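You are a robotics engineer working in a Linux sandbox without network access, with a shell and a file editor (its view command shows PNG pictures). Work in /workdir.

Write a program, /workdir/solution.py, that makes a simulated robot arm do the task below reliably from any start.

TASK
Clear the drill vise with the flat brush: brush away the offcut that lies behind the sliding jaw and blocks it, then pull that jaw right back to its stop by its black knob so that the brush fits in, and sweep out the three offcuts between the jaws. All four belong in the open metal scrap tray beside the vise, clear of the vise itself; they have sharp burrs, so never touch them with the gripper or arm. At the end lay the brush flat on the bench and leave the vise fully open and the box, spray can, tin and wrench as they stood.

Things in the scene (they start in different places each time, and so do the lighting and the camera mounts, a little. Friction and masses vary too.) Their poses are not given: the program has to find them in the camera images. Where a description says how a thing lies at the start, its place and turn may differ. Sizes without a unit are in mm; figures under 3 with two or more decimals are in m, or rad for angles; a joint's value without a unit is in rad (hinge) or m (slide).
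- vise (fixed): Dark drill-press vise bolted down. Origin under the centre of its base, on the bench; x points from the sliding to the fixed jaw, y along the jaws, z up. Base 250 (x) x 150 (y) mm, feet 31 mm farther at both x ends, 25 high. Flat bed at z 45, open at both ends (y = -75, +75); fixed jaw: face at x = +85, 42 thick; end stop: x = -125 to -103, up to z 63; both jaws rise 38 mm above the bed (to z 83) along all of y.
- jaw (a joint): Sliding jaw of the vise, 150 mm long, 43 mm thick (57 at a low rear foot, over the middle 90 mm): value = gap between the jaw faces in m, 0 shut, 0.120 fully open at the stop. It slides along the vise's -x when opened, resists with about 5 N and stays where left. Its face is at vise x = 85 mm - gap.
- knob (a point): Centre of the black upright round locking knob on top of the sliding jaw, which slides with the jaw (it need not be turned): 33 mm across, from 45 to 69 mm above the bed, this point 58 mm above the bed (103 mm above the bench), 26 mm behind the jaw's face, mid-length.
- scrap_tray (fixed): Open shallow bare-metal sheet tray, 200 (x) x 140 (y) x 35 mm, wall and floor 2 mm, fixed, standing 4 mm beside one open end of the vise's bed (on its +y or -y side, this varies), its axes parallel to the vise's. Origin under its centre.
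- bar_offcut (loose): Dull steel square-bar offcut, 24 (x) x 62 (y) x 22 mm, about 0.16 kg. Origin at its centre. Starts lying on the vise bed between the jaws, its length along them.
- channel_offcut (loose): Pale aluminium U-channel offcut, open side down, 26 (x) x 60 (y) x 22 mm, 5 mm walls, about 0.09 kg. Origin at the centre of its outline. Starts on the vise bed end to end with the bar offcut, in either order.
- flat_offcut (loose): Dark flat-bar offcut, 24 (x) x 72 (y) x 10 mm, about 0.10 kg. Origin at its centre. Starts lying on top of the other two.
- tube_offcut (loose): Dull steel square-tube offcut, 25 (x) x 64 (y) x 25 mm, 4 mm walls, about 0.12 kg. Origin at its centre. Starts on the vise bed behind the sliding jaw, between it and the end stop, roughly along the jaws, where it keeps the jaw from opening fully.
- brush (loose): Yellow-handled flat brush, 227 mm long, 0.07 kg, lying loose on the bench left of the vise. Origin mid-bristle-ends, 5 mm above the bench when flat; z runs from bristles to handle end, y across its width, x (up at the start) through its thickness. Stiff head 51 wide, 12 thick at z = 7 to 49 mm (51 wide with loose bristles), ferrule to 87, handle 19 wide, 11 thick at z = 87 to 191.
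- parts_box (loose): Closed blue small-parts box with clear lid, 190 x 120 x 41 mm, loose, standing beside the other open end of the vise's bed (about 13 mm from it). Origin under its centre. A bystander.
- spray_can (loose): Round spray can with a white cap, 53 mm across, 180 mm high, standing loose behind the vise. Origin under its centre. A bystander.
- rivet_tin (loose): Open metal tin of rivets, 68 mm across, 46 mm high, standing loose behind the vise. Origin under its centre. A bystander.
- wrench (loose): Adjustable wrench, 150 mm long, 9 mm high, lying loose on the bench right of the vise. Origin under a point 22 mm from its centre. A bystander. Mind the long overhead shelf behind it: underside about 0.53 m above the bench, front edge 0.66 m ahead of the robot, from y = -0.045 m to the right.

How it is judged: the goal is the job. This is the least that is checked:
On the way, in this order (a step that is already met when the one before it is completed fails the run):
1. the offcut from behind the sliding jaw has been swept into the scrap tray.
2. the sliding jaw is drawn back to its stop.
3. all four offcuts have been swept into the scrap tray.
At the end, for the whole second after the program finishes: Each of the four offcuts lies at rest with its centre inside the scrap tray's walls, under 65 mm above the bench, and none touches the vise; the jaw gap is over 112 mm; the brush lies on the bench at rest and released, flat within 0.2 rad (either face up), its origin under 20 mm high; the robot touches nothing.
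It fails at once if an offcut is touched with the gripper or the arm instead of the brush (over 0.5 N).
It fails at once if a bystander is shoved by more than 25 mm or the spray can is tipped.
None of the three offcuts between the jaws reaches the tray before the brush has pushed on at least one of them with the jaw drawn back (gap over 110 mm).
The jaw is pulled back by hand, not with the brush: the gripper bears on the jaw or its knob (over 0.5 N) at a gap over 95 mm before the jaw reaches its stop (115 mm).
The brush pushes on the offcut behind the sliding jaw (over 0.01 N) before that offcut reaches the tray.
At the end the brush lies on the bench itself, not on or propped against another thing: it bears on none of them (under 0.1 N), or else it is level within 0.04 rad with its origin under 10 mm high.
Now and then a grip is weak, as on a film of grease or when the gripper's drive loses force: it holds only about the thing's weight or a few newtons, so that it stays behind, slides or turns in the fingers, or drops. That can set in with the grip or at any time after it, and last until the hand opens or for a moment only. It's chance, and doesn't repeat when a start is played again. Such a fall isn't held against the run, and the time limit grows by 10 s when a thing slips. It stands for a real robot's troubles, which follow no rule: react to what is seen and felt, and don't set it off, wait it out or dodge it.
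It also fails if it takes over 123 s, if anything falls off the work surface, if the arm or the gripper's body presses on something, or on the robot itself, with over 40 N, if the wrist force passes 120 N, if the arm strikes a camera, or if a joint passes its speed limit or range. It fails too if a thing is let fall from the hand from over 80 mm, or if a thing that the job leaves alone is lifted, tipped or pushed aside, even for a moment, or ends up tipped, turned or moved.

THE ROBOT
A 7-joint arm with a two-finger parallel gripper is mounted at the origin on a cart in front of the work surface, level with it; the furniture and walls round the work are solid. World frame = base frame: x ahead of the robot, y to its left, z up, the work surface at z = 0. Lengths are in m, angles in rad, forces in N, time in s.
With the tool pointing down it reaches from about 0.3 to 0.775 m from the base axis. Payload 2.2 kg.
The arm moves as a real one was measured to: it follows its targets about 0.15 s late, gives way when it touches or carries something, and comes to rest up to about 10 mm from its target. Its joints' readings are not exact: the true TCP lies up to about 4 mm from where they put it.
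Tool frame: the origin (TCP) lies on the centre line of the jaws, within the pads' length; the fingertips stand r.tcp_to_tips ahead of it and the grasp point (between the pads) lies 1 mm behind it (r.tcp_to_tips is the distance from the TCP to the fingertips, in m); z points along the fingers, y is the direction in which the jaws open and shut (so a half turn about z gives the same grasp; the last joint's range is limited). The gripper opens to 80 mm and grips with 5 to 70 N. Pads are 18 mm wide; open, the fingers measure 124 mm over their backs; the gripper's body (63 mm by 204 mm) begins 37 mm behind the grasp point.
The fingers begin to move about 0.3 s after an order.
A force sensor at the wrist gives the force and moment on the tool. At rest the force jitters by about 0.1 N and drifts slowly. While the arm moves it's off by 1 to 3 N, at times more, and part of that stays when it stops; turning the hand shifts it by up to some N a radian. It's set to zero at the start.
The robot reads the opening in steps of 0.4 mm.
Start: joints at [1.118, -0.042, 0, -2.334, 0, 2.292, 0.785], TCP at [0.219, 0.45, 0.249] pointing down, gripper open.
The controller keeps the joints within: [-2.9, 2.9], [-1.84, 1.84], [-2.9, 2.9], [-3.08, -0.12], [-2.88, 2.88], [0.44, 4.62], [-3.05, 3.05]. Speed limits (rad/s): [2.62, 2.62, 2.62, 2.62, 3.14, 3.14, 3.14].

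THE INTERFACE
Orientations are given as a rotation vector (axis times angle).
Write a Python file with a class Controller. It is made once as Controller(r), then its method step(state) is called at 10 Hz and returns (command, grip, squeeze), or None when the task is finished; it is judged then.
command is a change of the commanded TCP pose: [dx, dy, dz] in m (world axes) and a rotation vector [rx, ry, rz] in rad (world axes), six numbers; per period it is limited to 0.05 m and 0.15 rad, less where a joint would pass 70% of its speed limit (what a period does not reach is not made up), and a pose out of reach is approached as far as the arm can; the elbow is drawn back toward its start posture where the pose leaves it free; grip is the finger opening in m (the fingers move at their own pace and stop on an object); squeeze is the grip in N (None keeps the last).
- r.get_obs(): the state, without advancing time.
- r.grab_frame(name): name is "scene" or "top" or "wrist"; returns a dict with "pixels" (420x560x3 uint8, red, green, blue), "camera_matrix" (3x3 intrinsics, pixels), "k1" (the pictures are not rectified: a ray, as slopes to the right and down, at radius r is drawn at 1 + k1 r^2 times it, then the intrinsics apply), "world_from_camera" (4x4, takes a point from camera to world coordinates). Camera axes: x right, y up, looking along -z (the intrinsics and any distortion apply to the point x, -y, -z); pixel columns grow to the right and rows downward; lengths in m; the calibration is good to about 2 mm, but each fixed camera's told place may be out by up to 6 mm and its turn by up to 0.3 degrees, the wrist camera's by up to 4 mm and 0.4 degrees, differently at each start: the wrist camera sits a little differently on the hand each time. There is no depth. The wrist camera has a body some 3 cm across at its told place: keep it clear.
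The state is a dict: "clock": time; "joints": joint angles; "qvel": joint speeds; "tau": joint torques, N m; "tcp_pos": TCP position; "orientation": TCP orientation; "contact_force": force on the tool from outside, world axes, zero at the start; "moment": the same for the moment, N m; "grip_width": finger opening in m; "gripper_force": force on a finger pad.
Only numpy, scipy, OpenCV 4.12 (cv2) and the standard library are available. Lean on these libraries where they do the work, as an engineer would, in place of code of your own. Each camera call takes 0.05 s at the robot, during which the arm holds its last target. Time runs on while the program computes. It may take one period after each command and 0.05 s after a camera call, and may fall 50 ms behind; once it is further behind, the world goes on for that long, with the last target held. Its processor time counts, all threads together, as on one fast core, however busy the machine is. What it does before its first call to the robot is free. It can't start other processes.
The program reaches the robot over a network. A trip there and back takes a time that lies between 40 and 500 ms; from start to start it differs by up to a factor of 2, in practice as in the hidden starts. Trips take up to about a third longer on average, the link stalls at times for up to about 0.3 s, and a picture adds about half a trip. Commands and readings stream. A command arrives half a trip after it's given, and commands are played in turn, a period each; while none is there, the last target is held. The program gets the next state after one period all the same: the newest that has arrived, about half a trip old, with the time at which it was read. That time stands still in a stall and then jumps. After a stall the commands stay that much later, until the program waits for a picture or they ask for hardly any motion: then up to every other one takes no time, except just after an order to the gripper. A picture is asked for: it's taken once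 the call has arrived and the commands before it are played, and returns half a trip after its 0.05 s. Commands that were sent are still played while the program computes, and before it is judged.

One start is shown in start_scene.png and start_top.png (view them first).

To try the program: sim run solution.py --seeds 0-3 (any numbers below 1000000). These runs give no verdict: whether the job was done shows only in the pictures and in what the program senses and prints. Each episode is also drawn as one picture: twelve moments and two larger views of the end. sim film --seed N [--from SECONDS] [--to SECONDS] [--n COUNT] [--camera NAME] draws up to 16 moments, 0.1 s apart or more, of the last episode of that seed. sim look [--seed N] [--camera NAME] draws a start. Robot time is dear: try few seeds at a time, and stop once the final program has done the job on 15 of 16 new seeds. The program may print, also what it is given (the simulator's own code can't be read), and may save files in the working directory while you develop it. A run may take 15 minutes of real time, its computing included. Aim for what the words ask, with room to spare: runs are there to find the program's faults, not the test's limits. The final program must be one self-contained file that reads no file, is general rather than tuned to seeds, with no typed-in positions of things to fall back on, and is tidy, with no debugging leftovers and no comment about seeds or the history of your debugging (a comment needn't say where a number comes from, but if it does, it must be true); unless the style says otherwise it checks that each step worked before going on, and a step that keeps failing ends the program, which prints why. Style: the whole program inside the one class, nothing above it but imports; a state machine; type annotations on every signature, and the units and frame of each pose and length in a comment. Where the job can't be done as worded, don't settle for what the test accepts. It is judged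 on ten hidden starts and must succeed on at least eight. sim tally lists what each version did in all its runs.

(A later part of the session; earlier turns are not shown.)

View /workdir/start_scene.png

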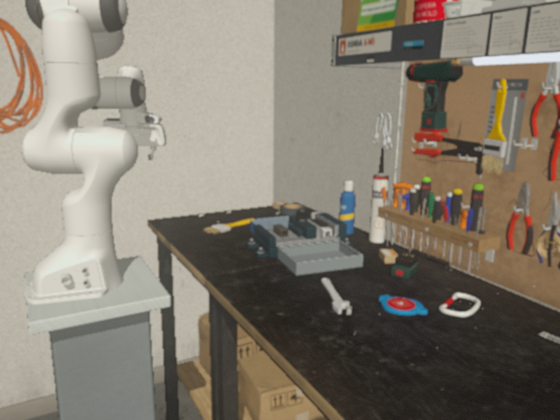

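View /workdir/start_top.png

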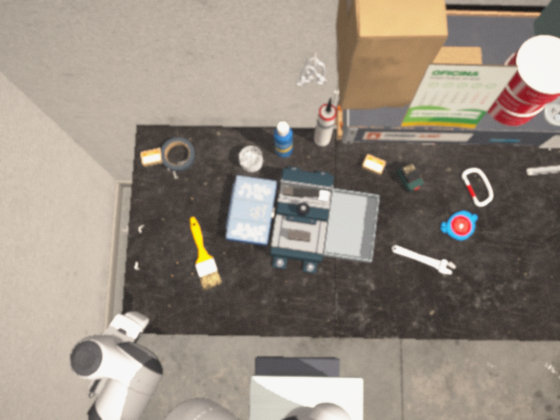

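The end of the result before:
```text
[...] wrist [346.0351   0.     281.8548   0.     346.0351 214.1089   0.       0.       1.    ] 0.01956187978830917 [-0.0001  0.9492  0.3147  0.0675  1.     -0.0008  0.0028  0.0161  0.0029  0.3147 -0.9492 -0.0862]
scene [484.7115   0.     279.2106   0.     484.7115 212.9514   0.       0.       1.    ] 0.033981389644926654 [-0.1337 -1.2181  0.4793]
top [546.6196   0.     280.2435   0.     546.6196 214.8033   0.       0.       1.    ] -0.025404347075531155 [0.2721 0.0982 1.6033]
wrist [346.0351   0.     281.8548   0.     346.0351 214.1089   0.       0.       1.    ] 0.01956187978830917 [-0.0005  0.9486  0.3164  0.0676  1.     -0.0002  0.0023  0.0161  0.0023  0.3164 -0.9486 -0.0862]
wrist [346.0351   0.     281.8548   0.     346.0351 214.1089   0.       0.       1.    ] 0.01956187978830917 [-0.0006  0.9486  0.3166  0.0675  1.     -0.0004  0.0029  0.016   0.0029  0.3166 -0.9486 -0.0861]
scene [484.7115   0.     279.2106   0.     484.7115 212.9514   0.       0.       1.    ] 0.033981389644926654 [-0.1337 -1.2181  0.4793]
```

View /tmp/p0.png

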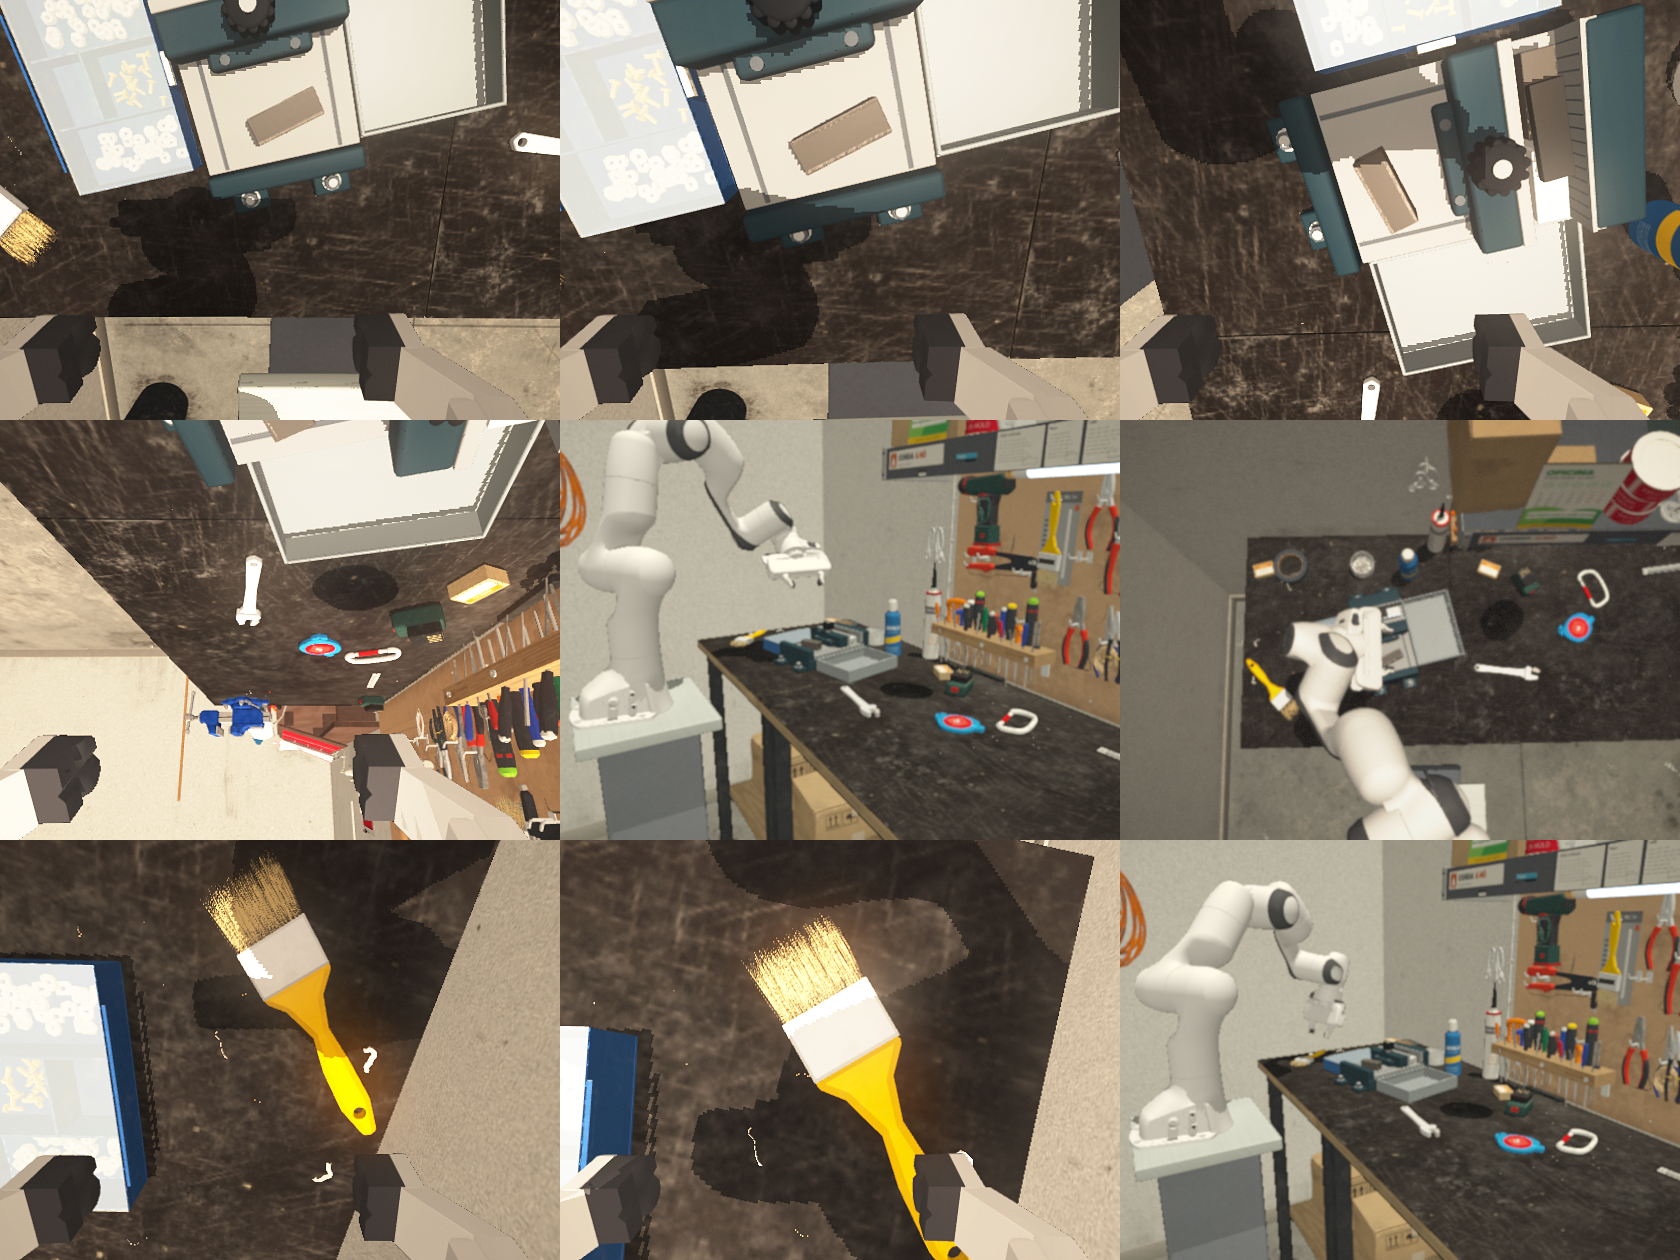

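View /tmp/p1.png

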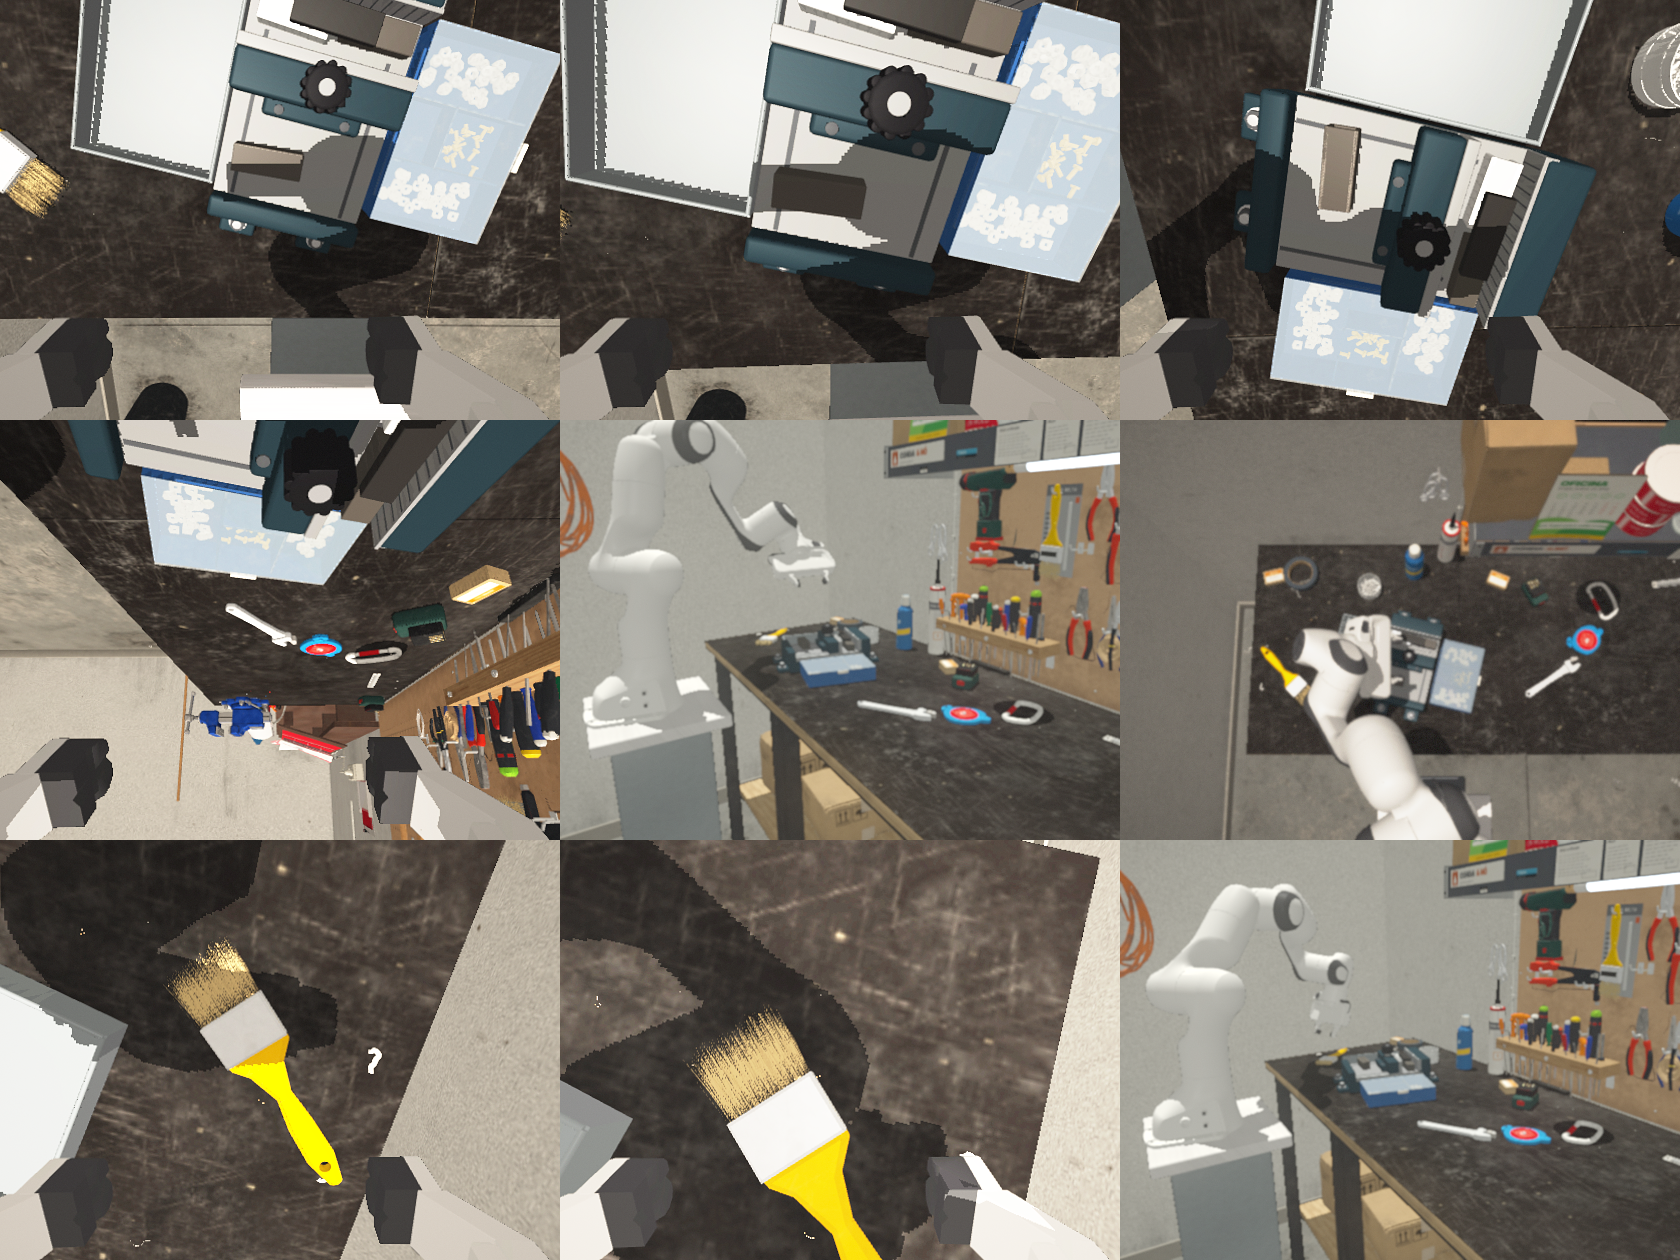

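```bash
cd /workdir; cat > dev/lib.py <<'E'
import pickle,glob,numpy as np,cv2
from scipy.spatial.transform import Rotation as R
np.set_printoptions(precision=4,suppress=True,linewidth=170)
def proj(f,P):
    T=f['world_from_camera'];c=(P-T[:3,3])@T[:3,:3];s=np.stack([c[...,0],-c[...,1]],-1)/-c[...,2:]
    s=s*(1+f['k1']*(s**2).sum(-1,keepdims=True));K=f['camera_matrix'];return s*[K[0,0],K[1,1]]+K[:2,2]
def rect(f,c,yaw,hx,hy,z,res):
    xs=np.arange(hx,-hx,-res);ys=np.arange(hy,-hy,-res);X,Y=np.meshgrid(xs,ys,indexing='ij')
    P=np.stack([c[0]+X*np.cos(yaw)-Y*np.sin(yaw),c[1]+X*np.sin(yaw)+Y*np.cos(yaw),X*0+z],-1)
    return cv2.remap(f['pixels'],proj(f,P).astype('f4'),None,cv2.INTER_LINEAR)[...,::-1].copy()
def grid(im,st):
    im=im.copy();g=im.copy();g[::st]=(0,0,255);g[:,::st]=(0,0,255);return cv2.addWeighted(im,.7,g,.3,0)
E
cat > dev/v2.py <<'E'
from lib import *
fs=[pickle.load(open(fn,'rb'))[1] for fn in sorted(glob.glob('data/probe*'))]
a=[grid(rect(fr[9][1],(0.44,0.44),0.7,.16,.08,.008,.00033333),30) for fr in fs]
a+=[grid(rect(fr[10][1],(0.44,0.44),0.7,.16,.08,.008,.00033333),30) for fr in fs]
cv2.imwrite('/tmp/a.png',np.hstack(a))
a=[grid(rect(fr[5][1],(0.53,0.1),y,.2,.2,.083,.0005),20) for fr,y in zip(fs,(.25,-.23))]
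cv2.imwrite('/tmp/b.png',np.hstack(a))
E
cd dev; python3 v2.py
```

View /tmp/a.png

View /tmp/b.png

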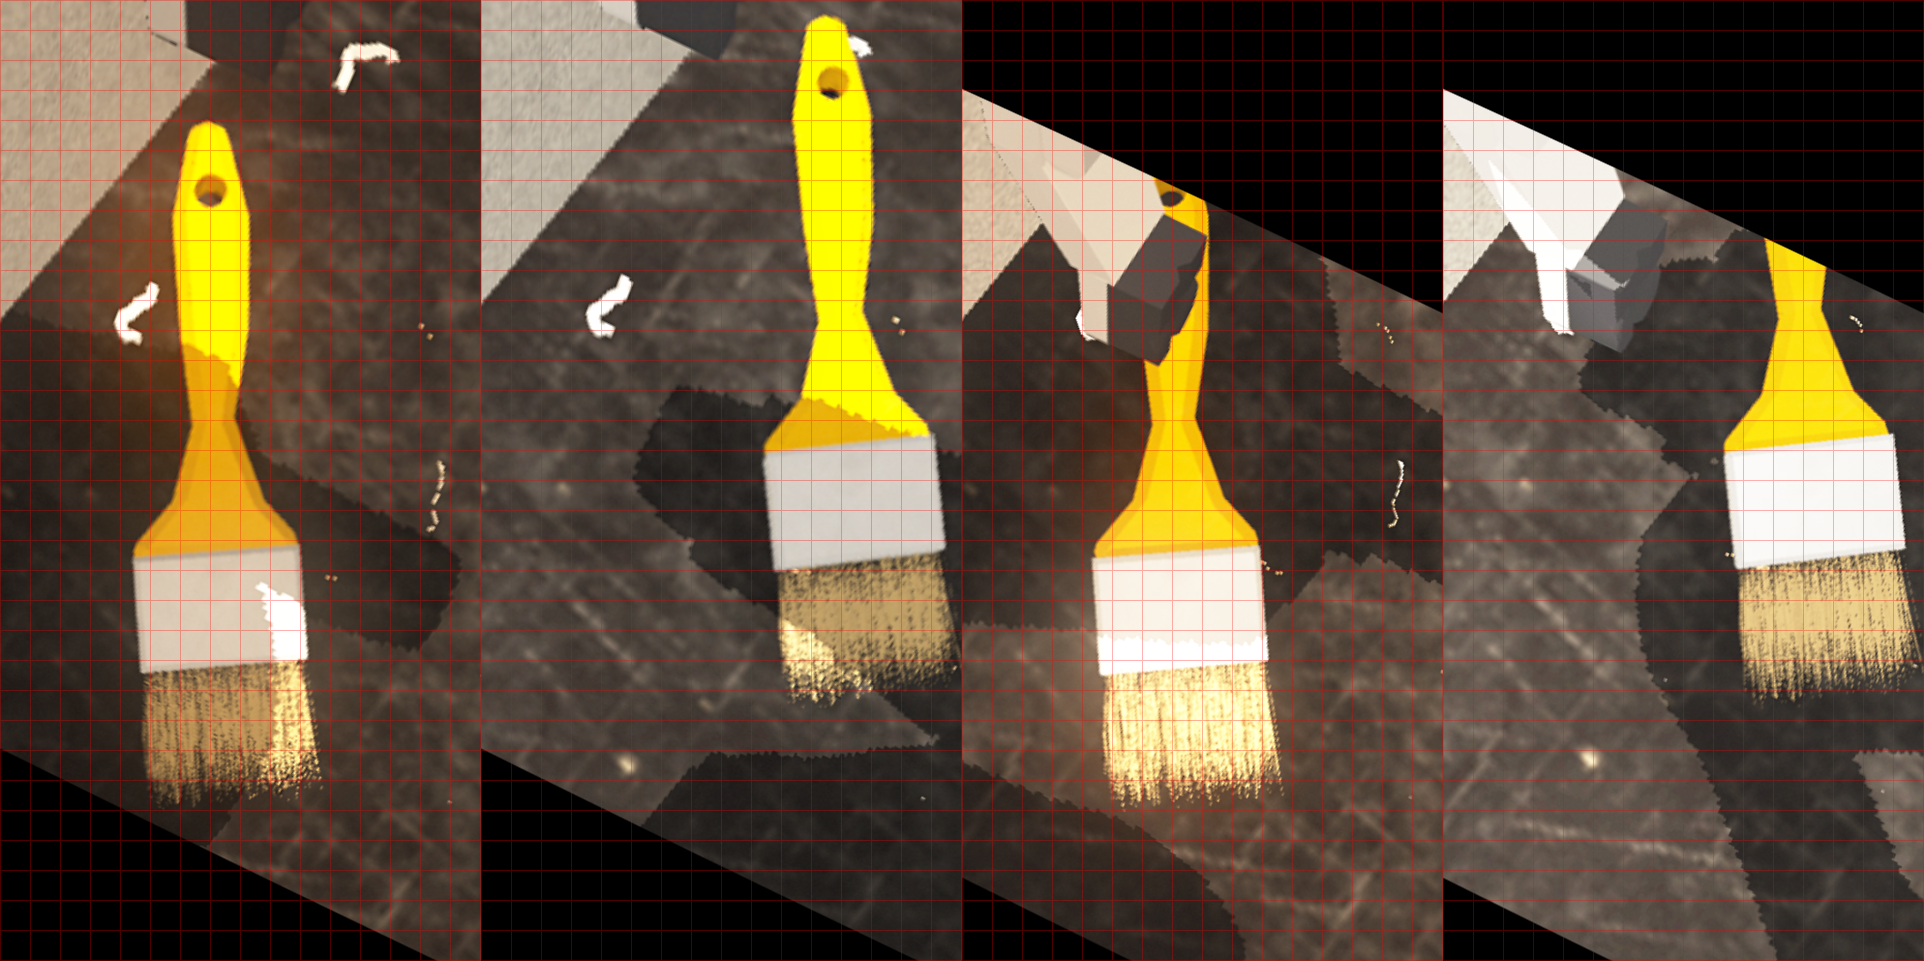

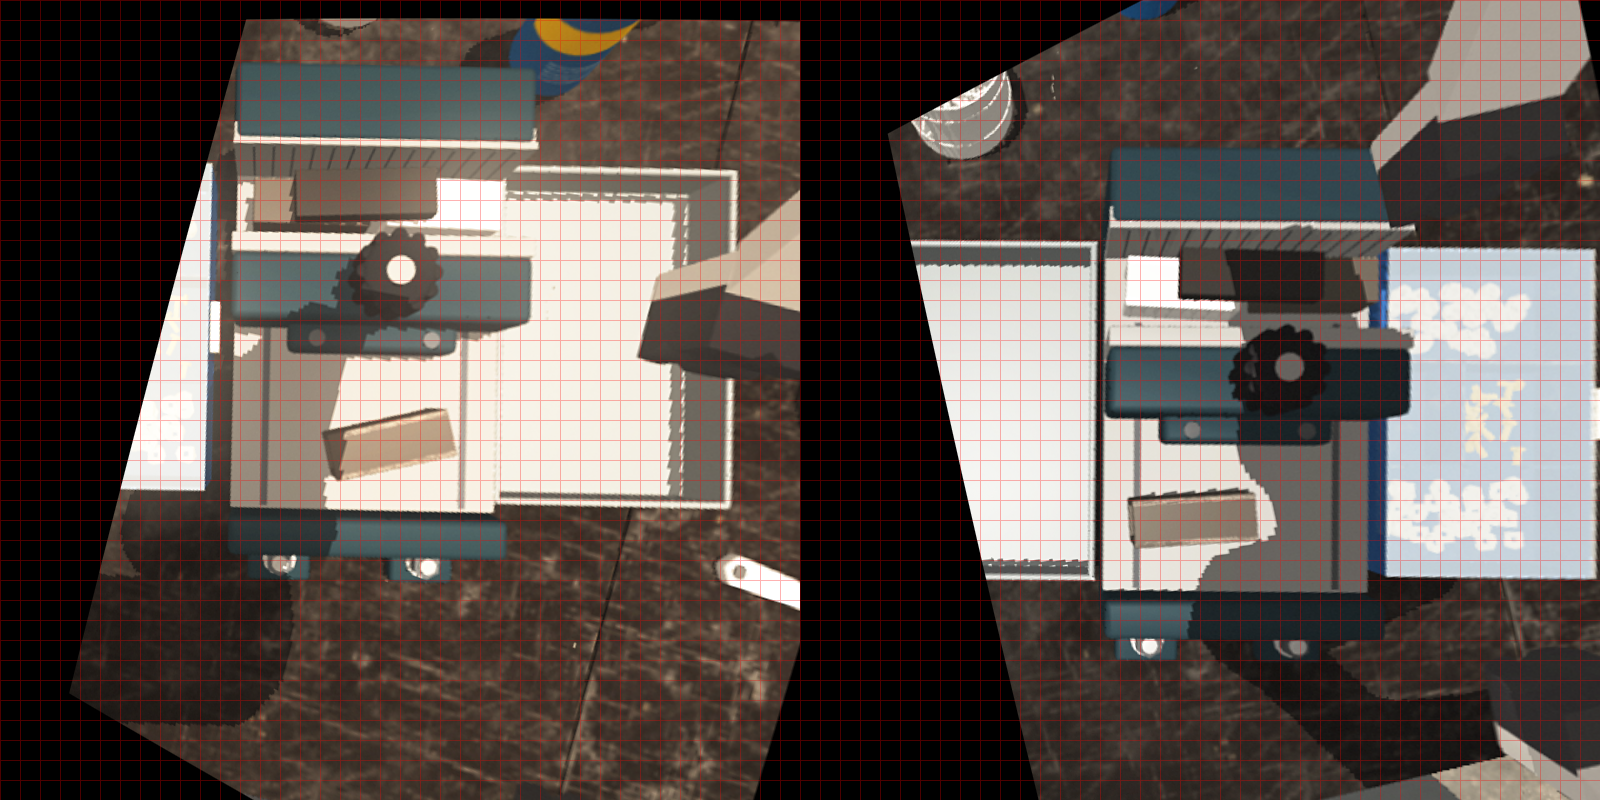

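```bash
cd /workdir; cat > dev/tops.py <<'E'
import pickle, time
class Controller:
    def __init__(s, r): s.r=r
    def step(s, st):
        pickle.dump(s.r.grab_frame('top'),open('/workdir/dev/data/top_%d.pk'%time.time_ns(),'wb'))
E
sim run dev/tops.py --seeds 100-131 | tail -2
cat > dev/t1.py <<'E'
from lib import *
import time
def teal(px):
    p=px.astype('f4')+6; r,g,b=p[...,0],p[...,1],p[...,2]
    return np.clip((np.log(g/r)-0.04)/0.16,0,1)*np.clip((0.32-np.log(b/g))/0.1,0,1)*np.clip((190-g)/30,0,1)
res=.003
out=[]
for fn in sorted(glob.glob('data/top_*')):
    f=pickle.load(open(fn,'rb')); t=time.time()
    im=rect(f,(0.55,0.1),0,.33,.36,.07,res)[...,::-1]
    T=teal(im); best=(-1,)
    for yaw in np.arange(-.7,.7,.035):
        a=np.arange(55,-56,-1)*res; X,Y=np.meshgrid(a,a,indexing='ij')
        x=X*np.cos(yaw)+Y*np.sin(yaw);y=-X*np.sin(yaw)+Y*np.cos(yaw)
        tm=((abs(y)<.075)&(((x>.092)&(x<.127))|((x>-.125)&(x<-.103))|((x>-.002)&(x<.036)))).astype('f4')
        m=cv2.matchTemplate(T,tm,cv2.TM_CCOEFF_NORMED); _,v,_,l=cv2.minMaxLoc(m)
        if v>best[0]: best=(v,0.88-(l[1]+55)*res,0.46-(l[0]+55)*res,yaw)
    v,x,y,yaw=best
    g=rect(f,(x,y),yaw,.3,.4,.02,.002)[...,::-1].astype(int)
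    hsv=cv2.cvtColor(rect(f,(x,y),yaw,.3,.4,.07,.002),cv2.COLOR_BGR2HSV)
    cap=rect(f,(x,y),yaw,.3,.45,.18,.002)
    o=rect(f,(x,y),yaw,.3,.45,.035,.002); o[:90]=cap[:90]; out.append(grid(o,25))
    print(np.round(best,3),round(time.time()-t,2))
for k in (0,1): cv2.imwrite(f'/tmp/t{k}.png',np.vstack([np.hstack(out[16*k+i:16*k+i+4]) for i in (0,4,8,12)]))
E
cd dev; python3 t1.py
```

View /tmp/t0.png

View /tmp/t1.png

```text
  peaks (forces smoothed over 0.04 s; joint_speed as a share of its limit): {'wrist_N': 0.04, 'joint_speed': 0.0}
32 run
[ 0.755  0.532  0.115 -0.105] 0.14
[0.785 0.478 0.139 0.035] 0.12
[ 0.687  0.589  0.07  -0.21 ] 0.12
[0.753 0.538 0.046 0.175] 0.12
[ 0.736  0.559  0.115 -0.175] 0.12
[ 0.736  0.496  0.145 -0.105] 0.12
[0.733 0.568 0.088 0.   ] 0.12
[0.722 0.619 0.073 0.105] 0.13
[ 0.747  0.61   0.076 -0.07 ] 0.12
[ 0.736  0.595  0.142 -0.07 ] 0.11
[0.76  0.502 0.07  0.07 ] 0.12
[0.77  0.589 0.163 0.   ] 0.12
[ 0.785  0.529  0.07  -0.245] 0.12
[0.758 0.511 0.1   0.035] 0.12
[0.729 0.565 0.046 0.105] 0.13
[0.767 0.55  0.064 0.14 ] 0.13
[0.733 0.466 0.178 0.21 ] 0.12
[ 0.748  0.58   0.142 -0.07 ] 0.13
[ 0.769  0.535  0.094 -0.14 ] 0.12
[ 0.72   0.493  0.148 -0.175] 0.13
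[0.717 0.604 0.082 0.07 ] 0.12
[0.761 0.517 0.094 0.035] 0.12
[ 0.737  0.493  0.046 -0.14 ] 0.13
[ 0.762  0.571  0.085 -0.14 ] 0.12
[ 1.     0.514 -0.089 -0.7  ] 0.13
[ 0.74   0.562  0.151 -0.14 ] 0.12
[0.797 0.517 0.139 0.245] 0.12
[0.777 0.496 0.073 0.21 ] 0.12
[ 0.805  0.517  0.1   -0.035] 0.12
[0.683 0.61  0.052 0.21 ] 0.12
[ 0.772  0.493  0.088 -0.21 ] 0.13
[ 0.689  0.547  0.085 -0.175] 0.13
```

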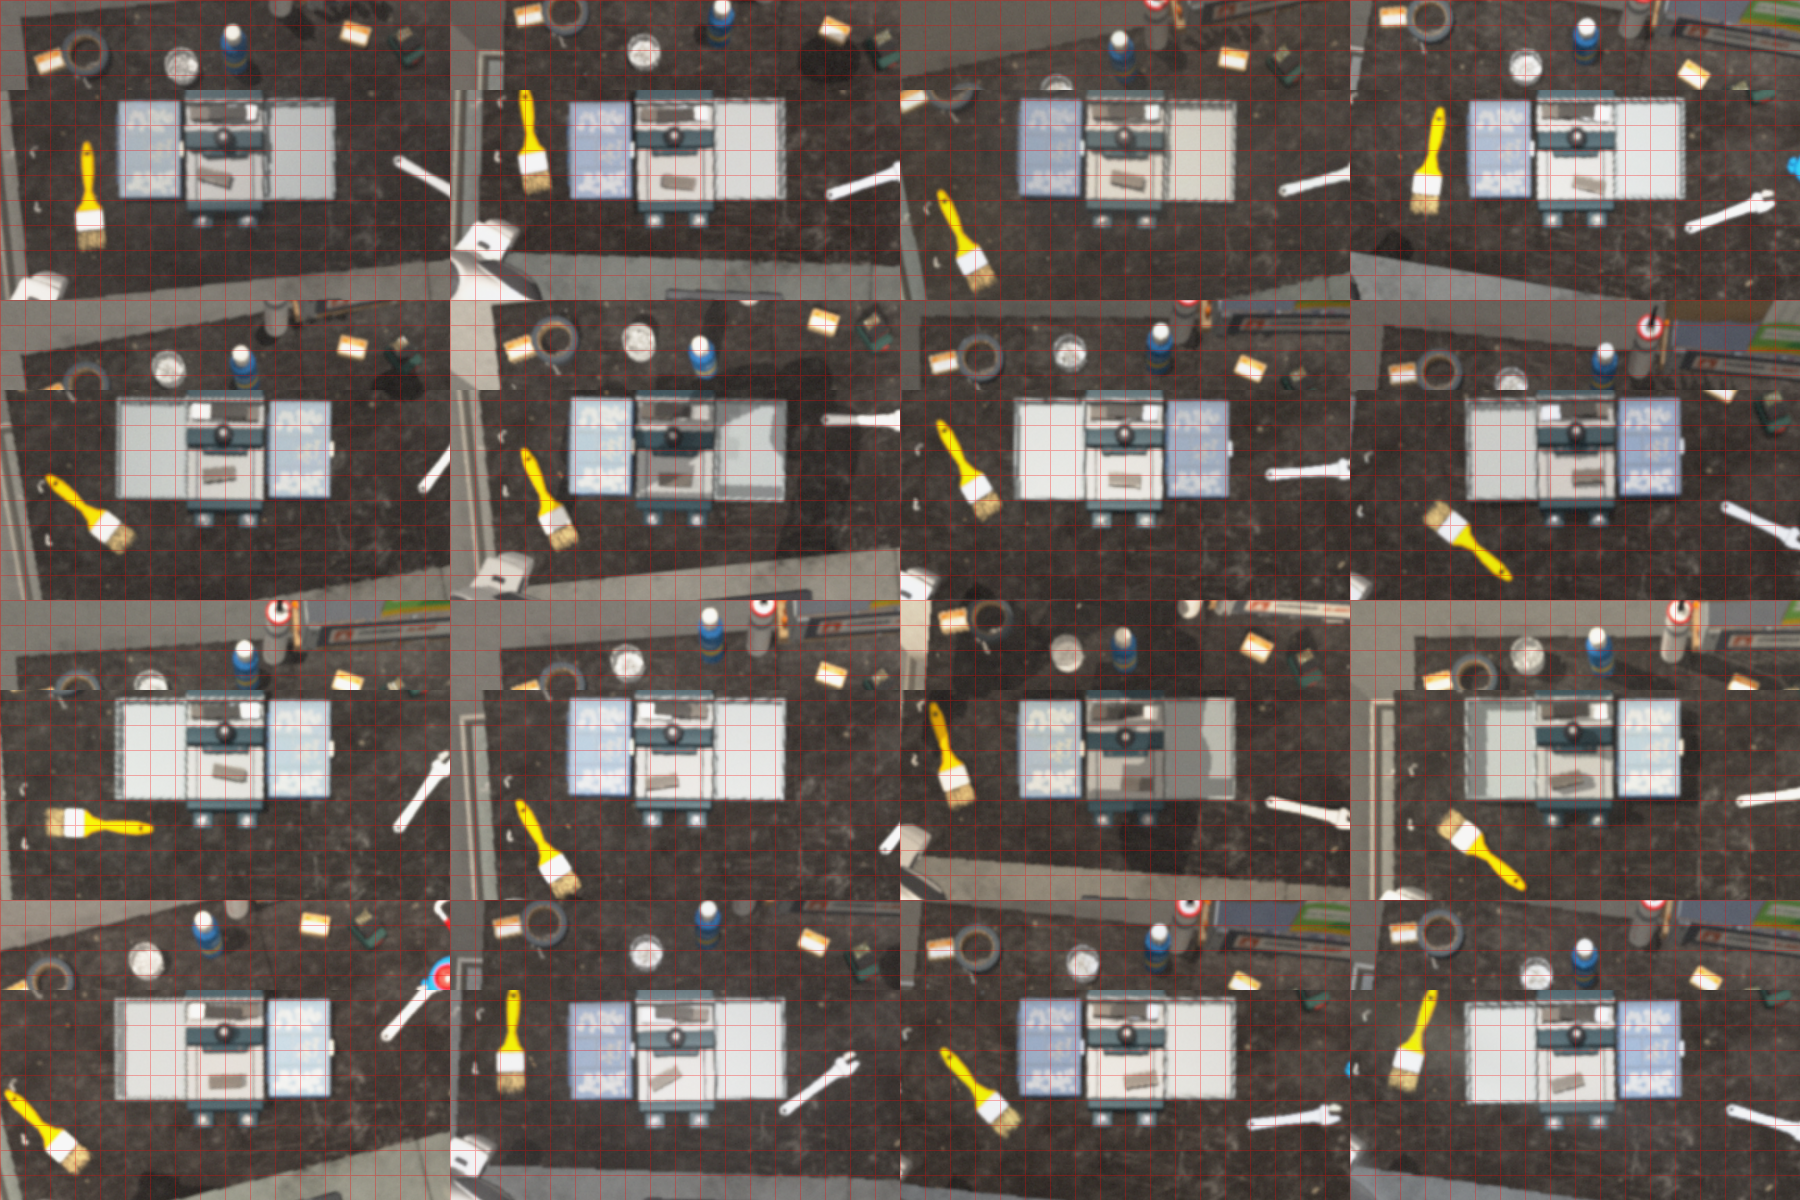

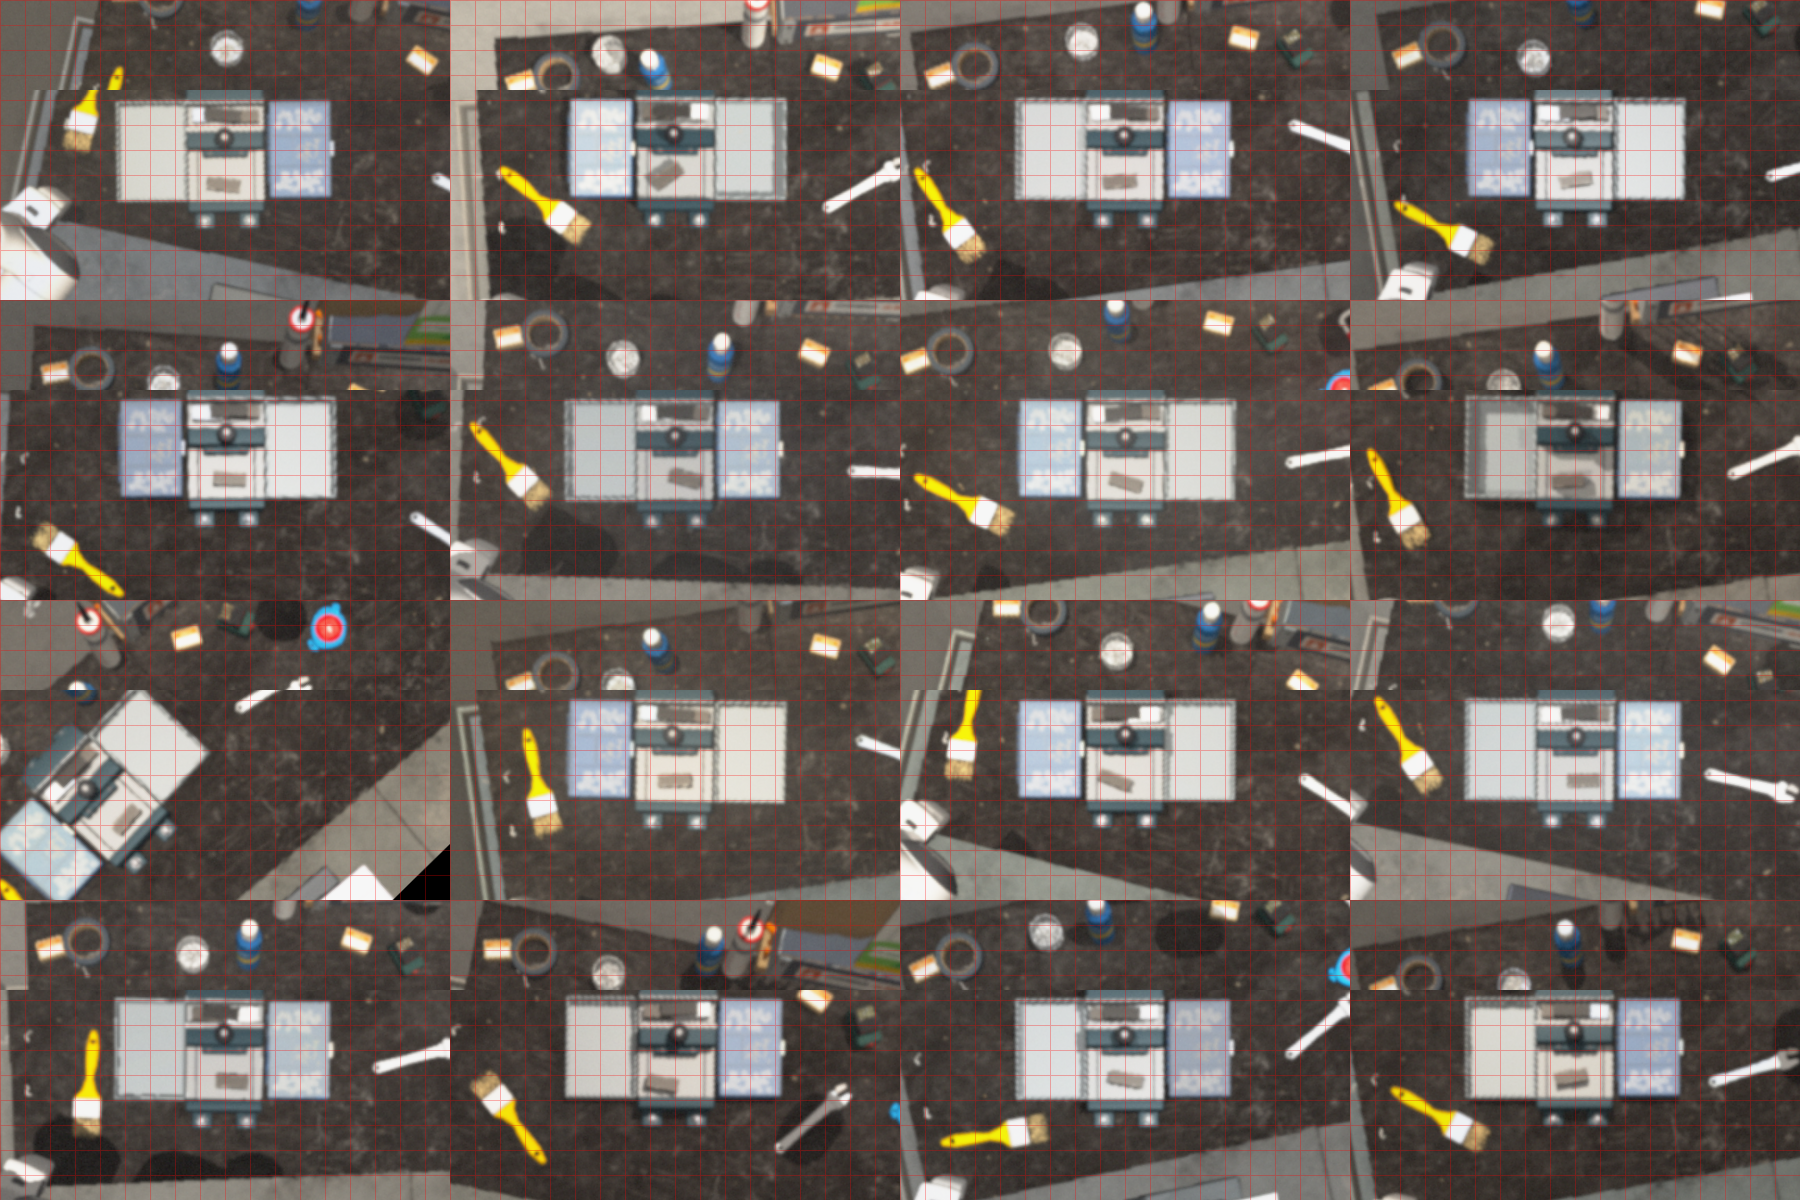

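```bash
cd /workdir/dev; cat > kin.py <<'E'
from lib import *
A=[0,0,0,.0825,-.0825,0,.088];D=[.333,0,.316,0,.384,0,0];AL=np.array([0,-1,1,1,-1,1,1])*np.pi/2
def fk(q):
    T=np.eye(4);Ts=[]
    for a,d,al,t in zip(A,D,AL,q):
        ca,sa,c,s=np.cos(al),np.sin(al),np.cos(t),np.sin(t)
        T=T@np.array([[c,-s,0,a],[s*ca,c*ca,-sa,-sa*d],[s*sa,c*sa,ca,ca*d],[0,0,0,1]]);Ts.append(T)
    E=np.eye(4);E[:3,:3]=R.from_euler('z',-np.pi/4).as_matrix();E[2,3]=.2104;T=T@E
    J=np.array([np.r_[np.cross(t[:3,2],T[:3,3]-t[:3,3]),t[:3,2]] for t in Ts]).T
    return T,J,Ts
q0=np.array([1.118,-.042,0,-2.334,0,2.292,.785])
def hand(y,t): return R.from_euler('ZYX',[y,t,np.pi])
def go(q,a,b,n=40):
    qs=[]
    for u in np.linspace(0,1,n):
        p=a+(b-a)*u
        for i in range(3):
            T,J,_=fk(q);e=np.r_[p[:3]-T[:3,3],(hand(p[3],p[4])*R.from_matrix(T[:3,:3]).inv()).as_rotvec()]
            Ji=J.T@np.linalg.inv(J@J.T+1e-4*np.eye(6));q=q+Ji@e+.03*(np.eye(7)-Ji@J)@(q0-q)
        qs.append(q)
    return np.array(qs),np.linalg.norm(e[:3])
if __name__=='__main__':
  print(fk(q0)[0])
  for s in (1,-1):
   for v in [(.466,.178,.21),(.466,.04,-.25),(.466,.04,.25),(.62,.05,.25),(.62,.05,-.25),(.6,.165,-.25),(.6,.165,.25),(.54,.1,0)]:
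    c,sn=np.cos(v[2]),np.sin(v[2]);W=lambda x,y,z,t:np.array([v[0]+c*x-sn*y,v[1]+sn*x+c*y,z,v[2]+s*np.pi/2,t])
    pts=[np.array([.219,.45,.249,1.118,0]),W(0,0,.3,0),W(-.06,0,.3,1.57),W(-.06,-.13,.2,1.57),W(-.06,.13,.2,1.57),W(.05,.13,.2,1.57),W(.05,-.13,.2,1.57)]
    q=q0;al=[];er=0
    for a,b in zip(pts,pts[1:]):
        qs,e=go(q,a,b);q=qs[-1];al.append(qs);er=max(er,e)
    al=np.vstack(al[1:]);print(s,v,round(er,4),al.min(0).round(2),al.max(0).round(2))
E
python3 kin.py
```

```text
[[ 0.4371  0.8994 -0.      0.2188]
 [ 0.8994 -0.4371 -0.      0.4496]
 [-0.      0.     -1.      0.2502]
 [ 0.      0.      0.      1.    ]]
1 (0.466, 0.178, 0.21) 0.0 [ 0.84 -0.13 -0.57 -2.34 -1.14  1.19 -0.58] [ 1.27  0.95 -0.2  -1.42 -0.07  2.16  0.34]
1 (0.466, 0.04, -0.25) 0.0 [ 0.72 -0.26 -0.63 -2.37 -0.94  1.09 -0.31] [ 1.01  1.02 -0.33 -1.31 -0.18  2.16  0.35]
1 (0.466, 0.04, 0.25) 0.0 [ 0.7  -0.29 -0.71 -2.55 -1.49  1.38 -0.79] [ 1.16  0.66 -0.2  -1.94 -0.21  2.15  0.43]
1 (0.62, 0.05, 0.25) 0.0 [ 0.46  0.2  -0.73 -2.08 -1.34  1.53 -1.03] [ 1.12  1.02 -0.4  -1.4   0.12  2.13  0.21]
1 (0.62, 0.05, -0.25) 0.2172 [-0.14  0.27 -1.38 -2.88 -0.87  0.26 -0.64] [ 1.99  1.92 -0.41  1.25  0.13  2.1   0.08]
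1 (0.6, 0.165, -0.25) 1.1396 [-12.48  -6.39 -37.43 -33.3  -37.24 -24.92  -1.01] [10.01 23.86 22.34 21.24  0.75  2.06 31.23]
1 (0.6, 0.165, 0.25) 0.0001 [ 0.56  0.24 -0.66 -1.99 -1.18  1.31 -0.83] [ 1.19  1.24 -0.31 -0.96  0.09  2.07  0.15]
1 (0.54, 0.1, 0) 0.0001 [ 0.69  0.04 -0.64 -2.18 -1.06  1.19 -0.62] [ 1.11  1.16 -0.36 -1.09  0.02  2.14  0.24]
-1 (0.466, 0.178, 0.21) 0.0 [-0.14 -0.17 -0.65 -2.43 -0.03  1.16  1.15] [ 0.64  0.68 -0.06 -1.81  1.6   2.19  2.54]
-1 (0.466, 0.04, -0.25) 0.0 [-0.27 -0.37 -1.03 -2.64 -0.06  1.21  1.06] [ 0.62  0.54 -0.23 -2.11  1.81  2.29  2.74]
-1 (0.466, 0.04, 0.25) 0.0 [-0.37 -0.22 -0.75 -2.42 -0.08  0.96  1.12] [ 0.47  0.85 -0.16 -1.51  1.35  2.17  2.25]
-1 (0.62, 0.05, 0.25) 0.021 [-0.63  0.28 -0.56 -1.91  0.17  0.86  1.36] [0.59 1.84 0.88 0.2  1.33 2.05 2.21]
-1 (0.62, 0.05, -0.25) 0.0 [-0.42  0.16 -0.58 -2.18  0.18  1.29  1.29] [ 0.61  0.78  0.05 -1.64  1.81  2.14  2.57]
-1 (0.6, 0.165, -0.25) 0.0 [-0.2   0.1  -0.52 -2.32  0.16  1.41  1.23] [ 0.74  0.74  0.09 -1.7   2.    2.28  2.77]
-1 (0.6, 0.165, 0.25) 0.0001 [-0.35  0.25 -0.49 -1.99  0.15  1.15  1.35] [ 0.72  1.12  0.17 -1.05  1.47  2.06  2.28]
-1 (0.54, 0.1, 0) 0.0 [-0.32 -0.03 -0.62 -2.29  0.02  1.18  1.22] [ 0.6   0.75 -0.04 -1.68  1.65  2.17  2.53]
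```

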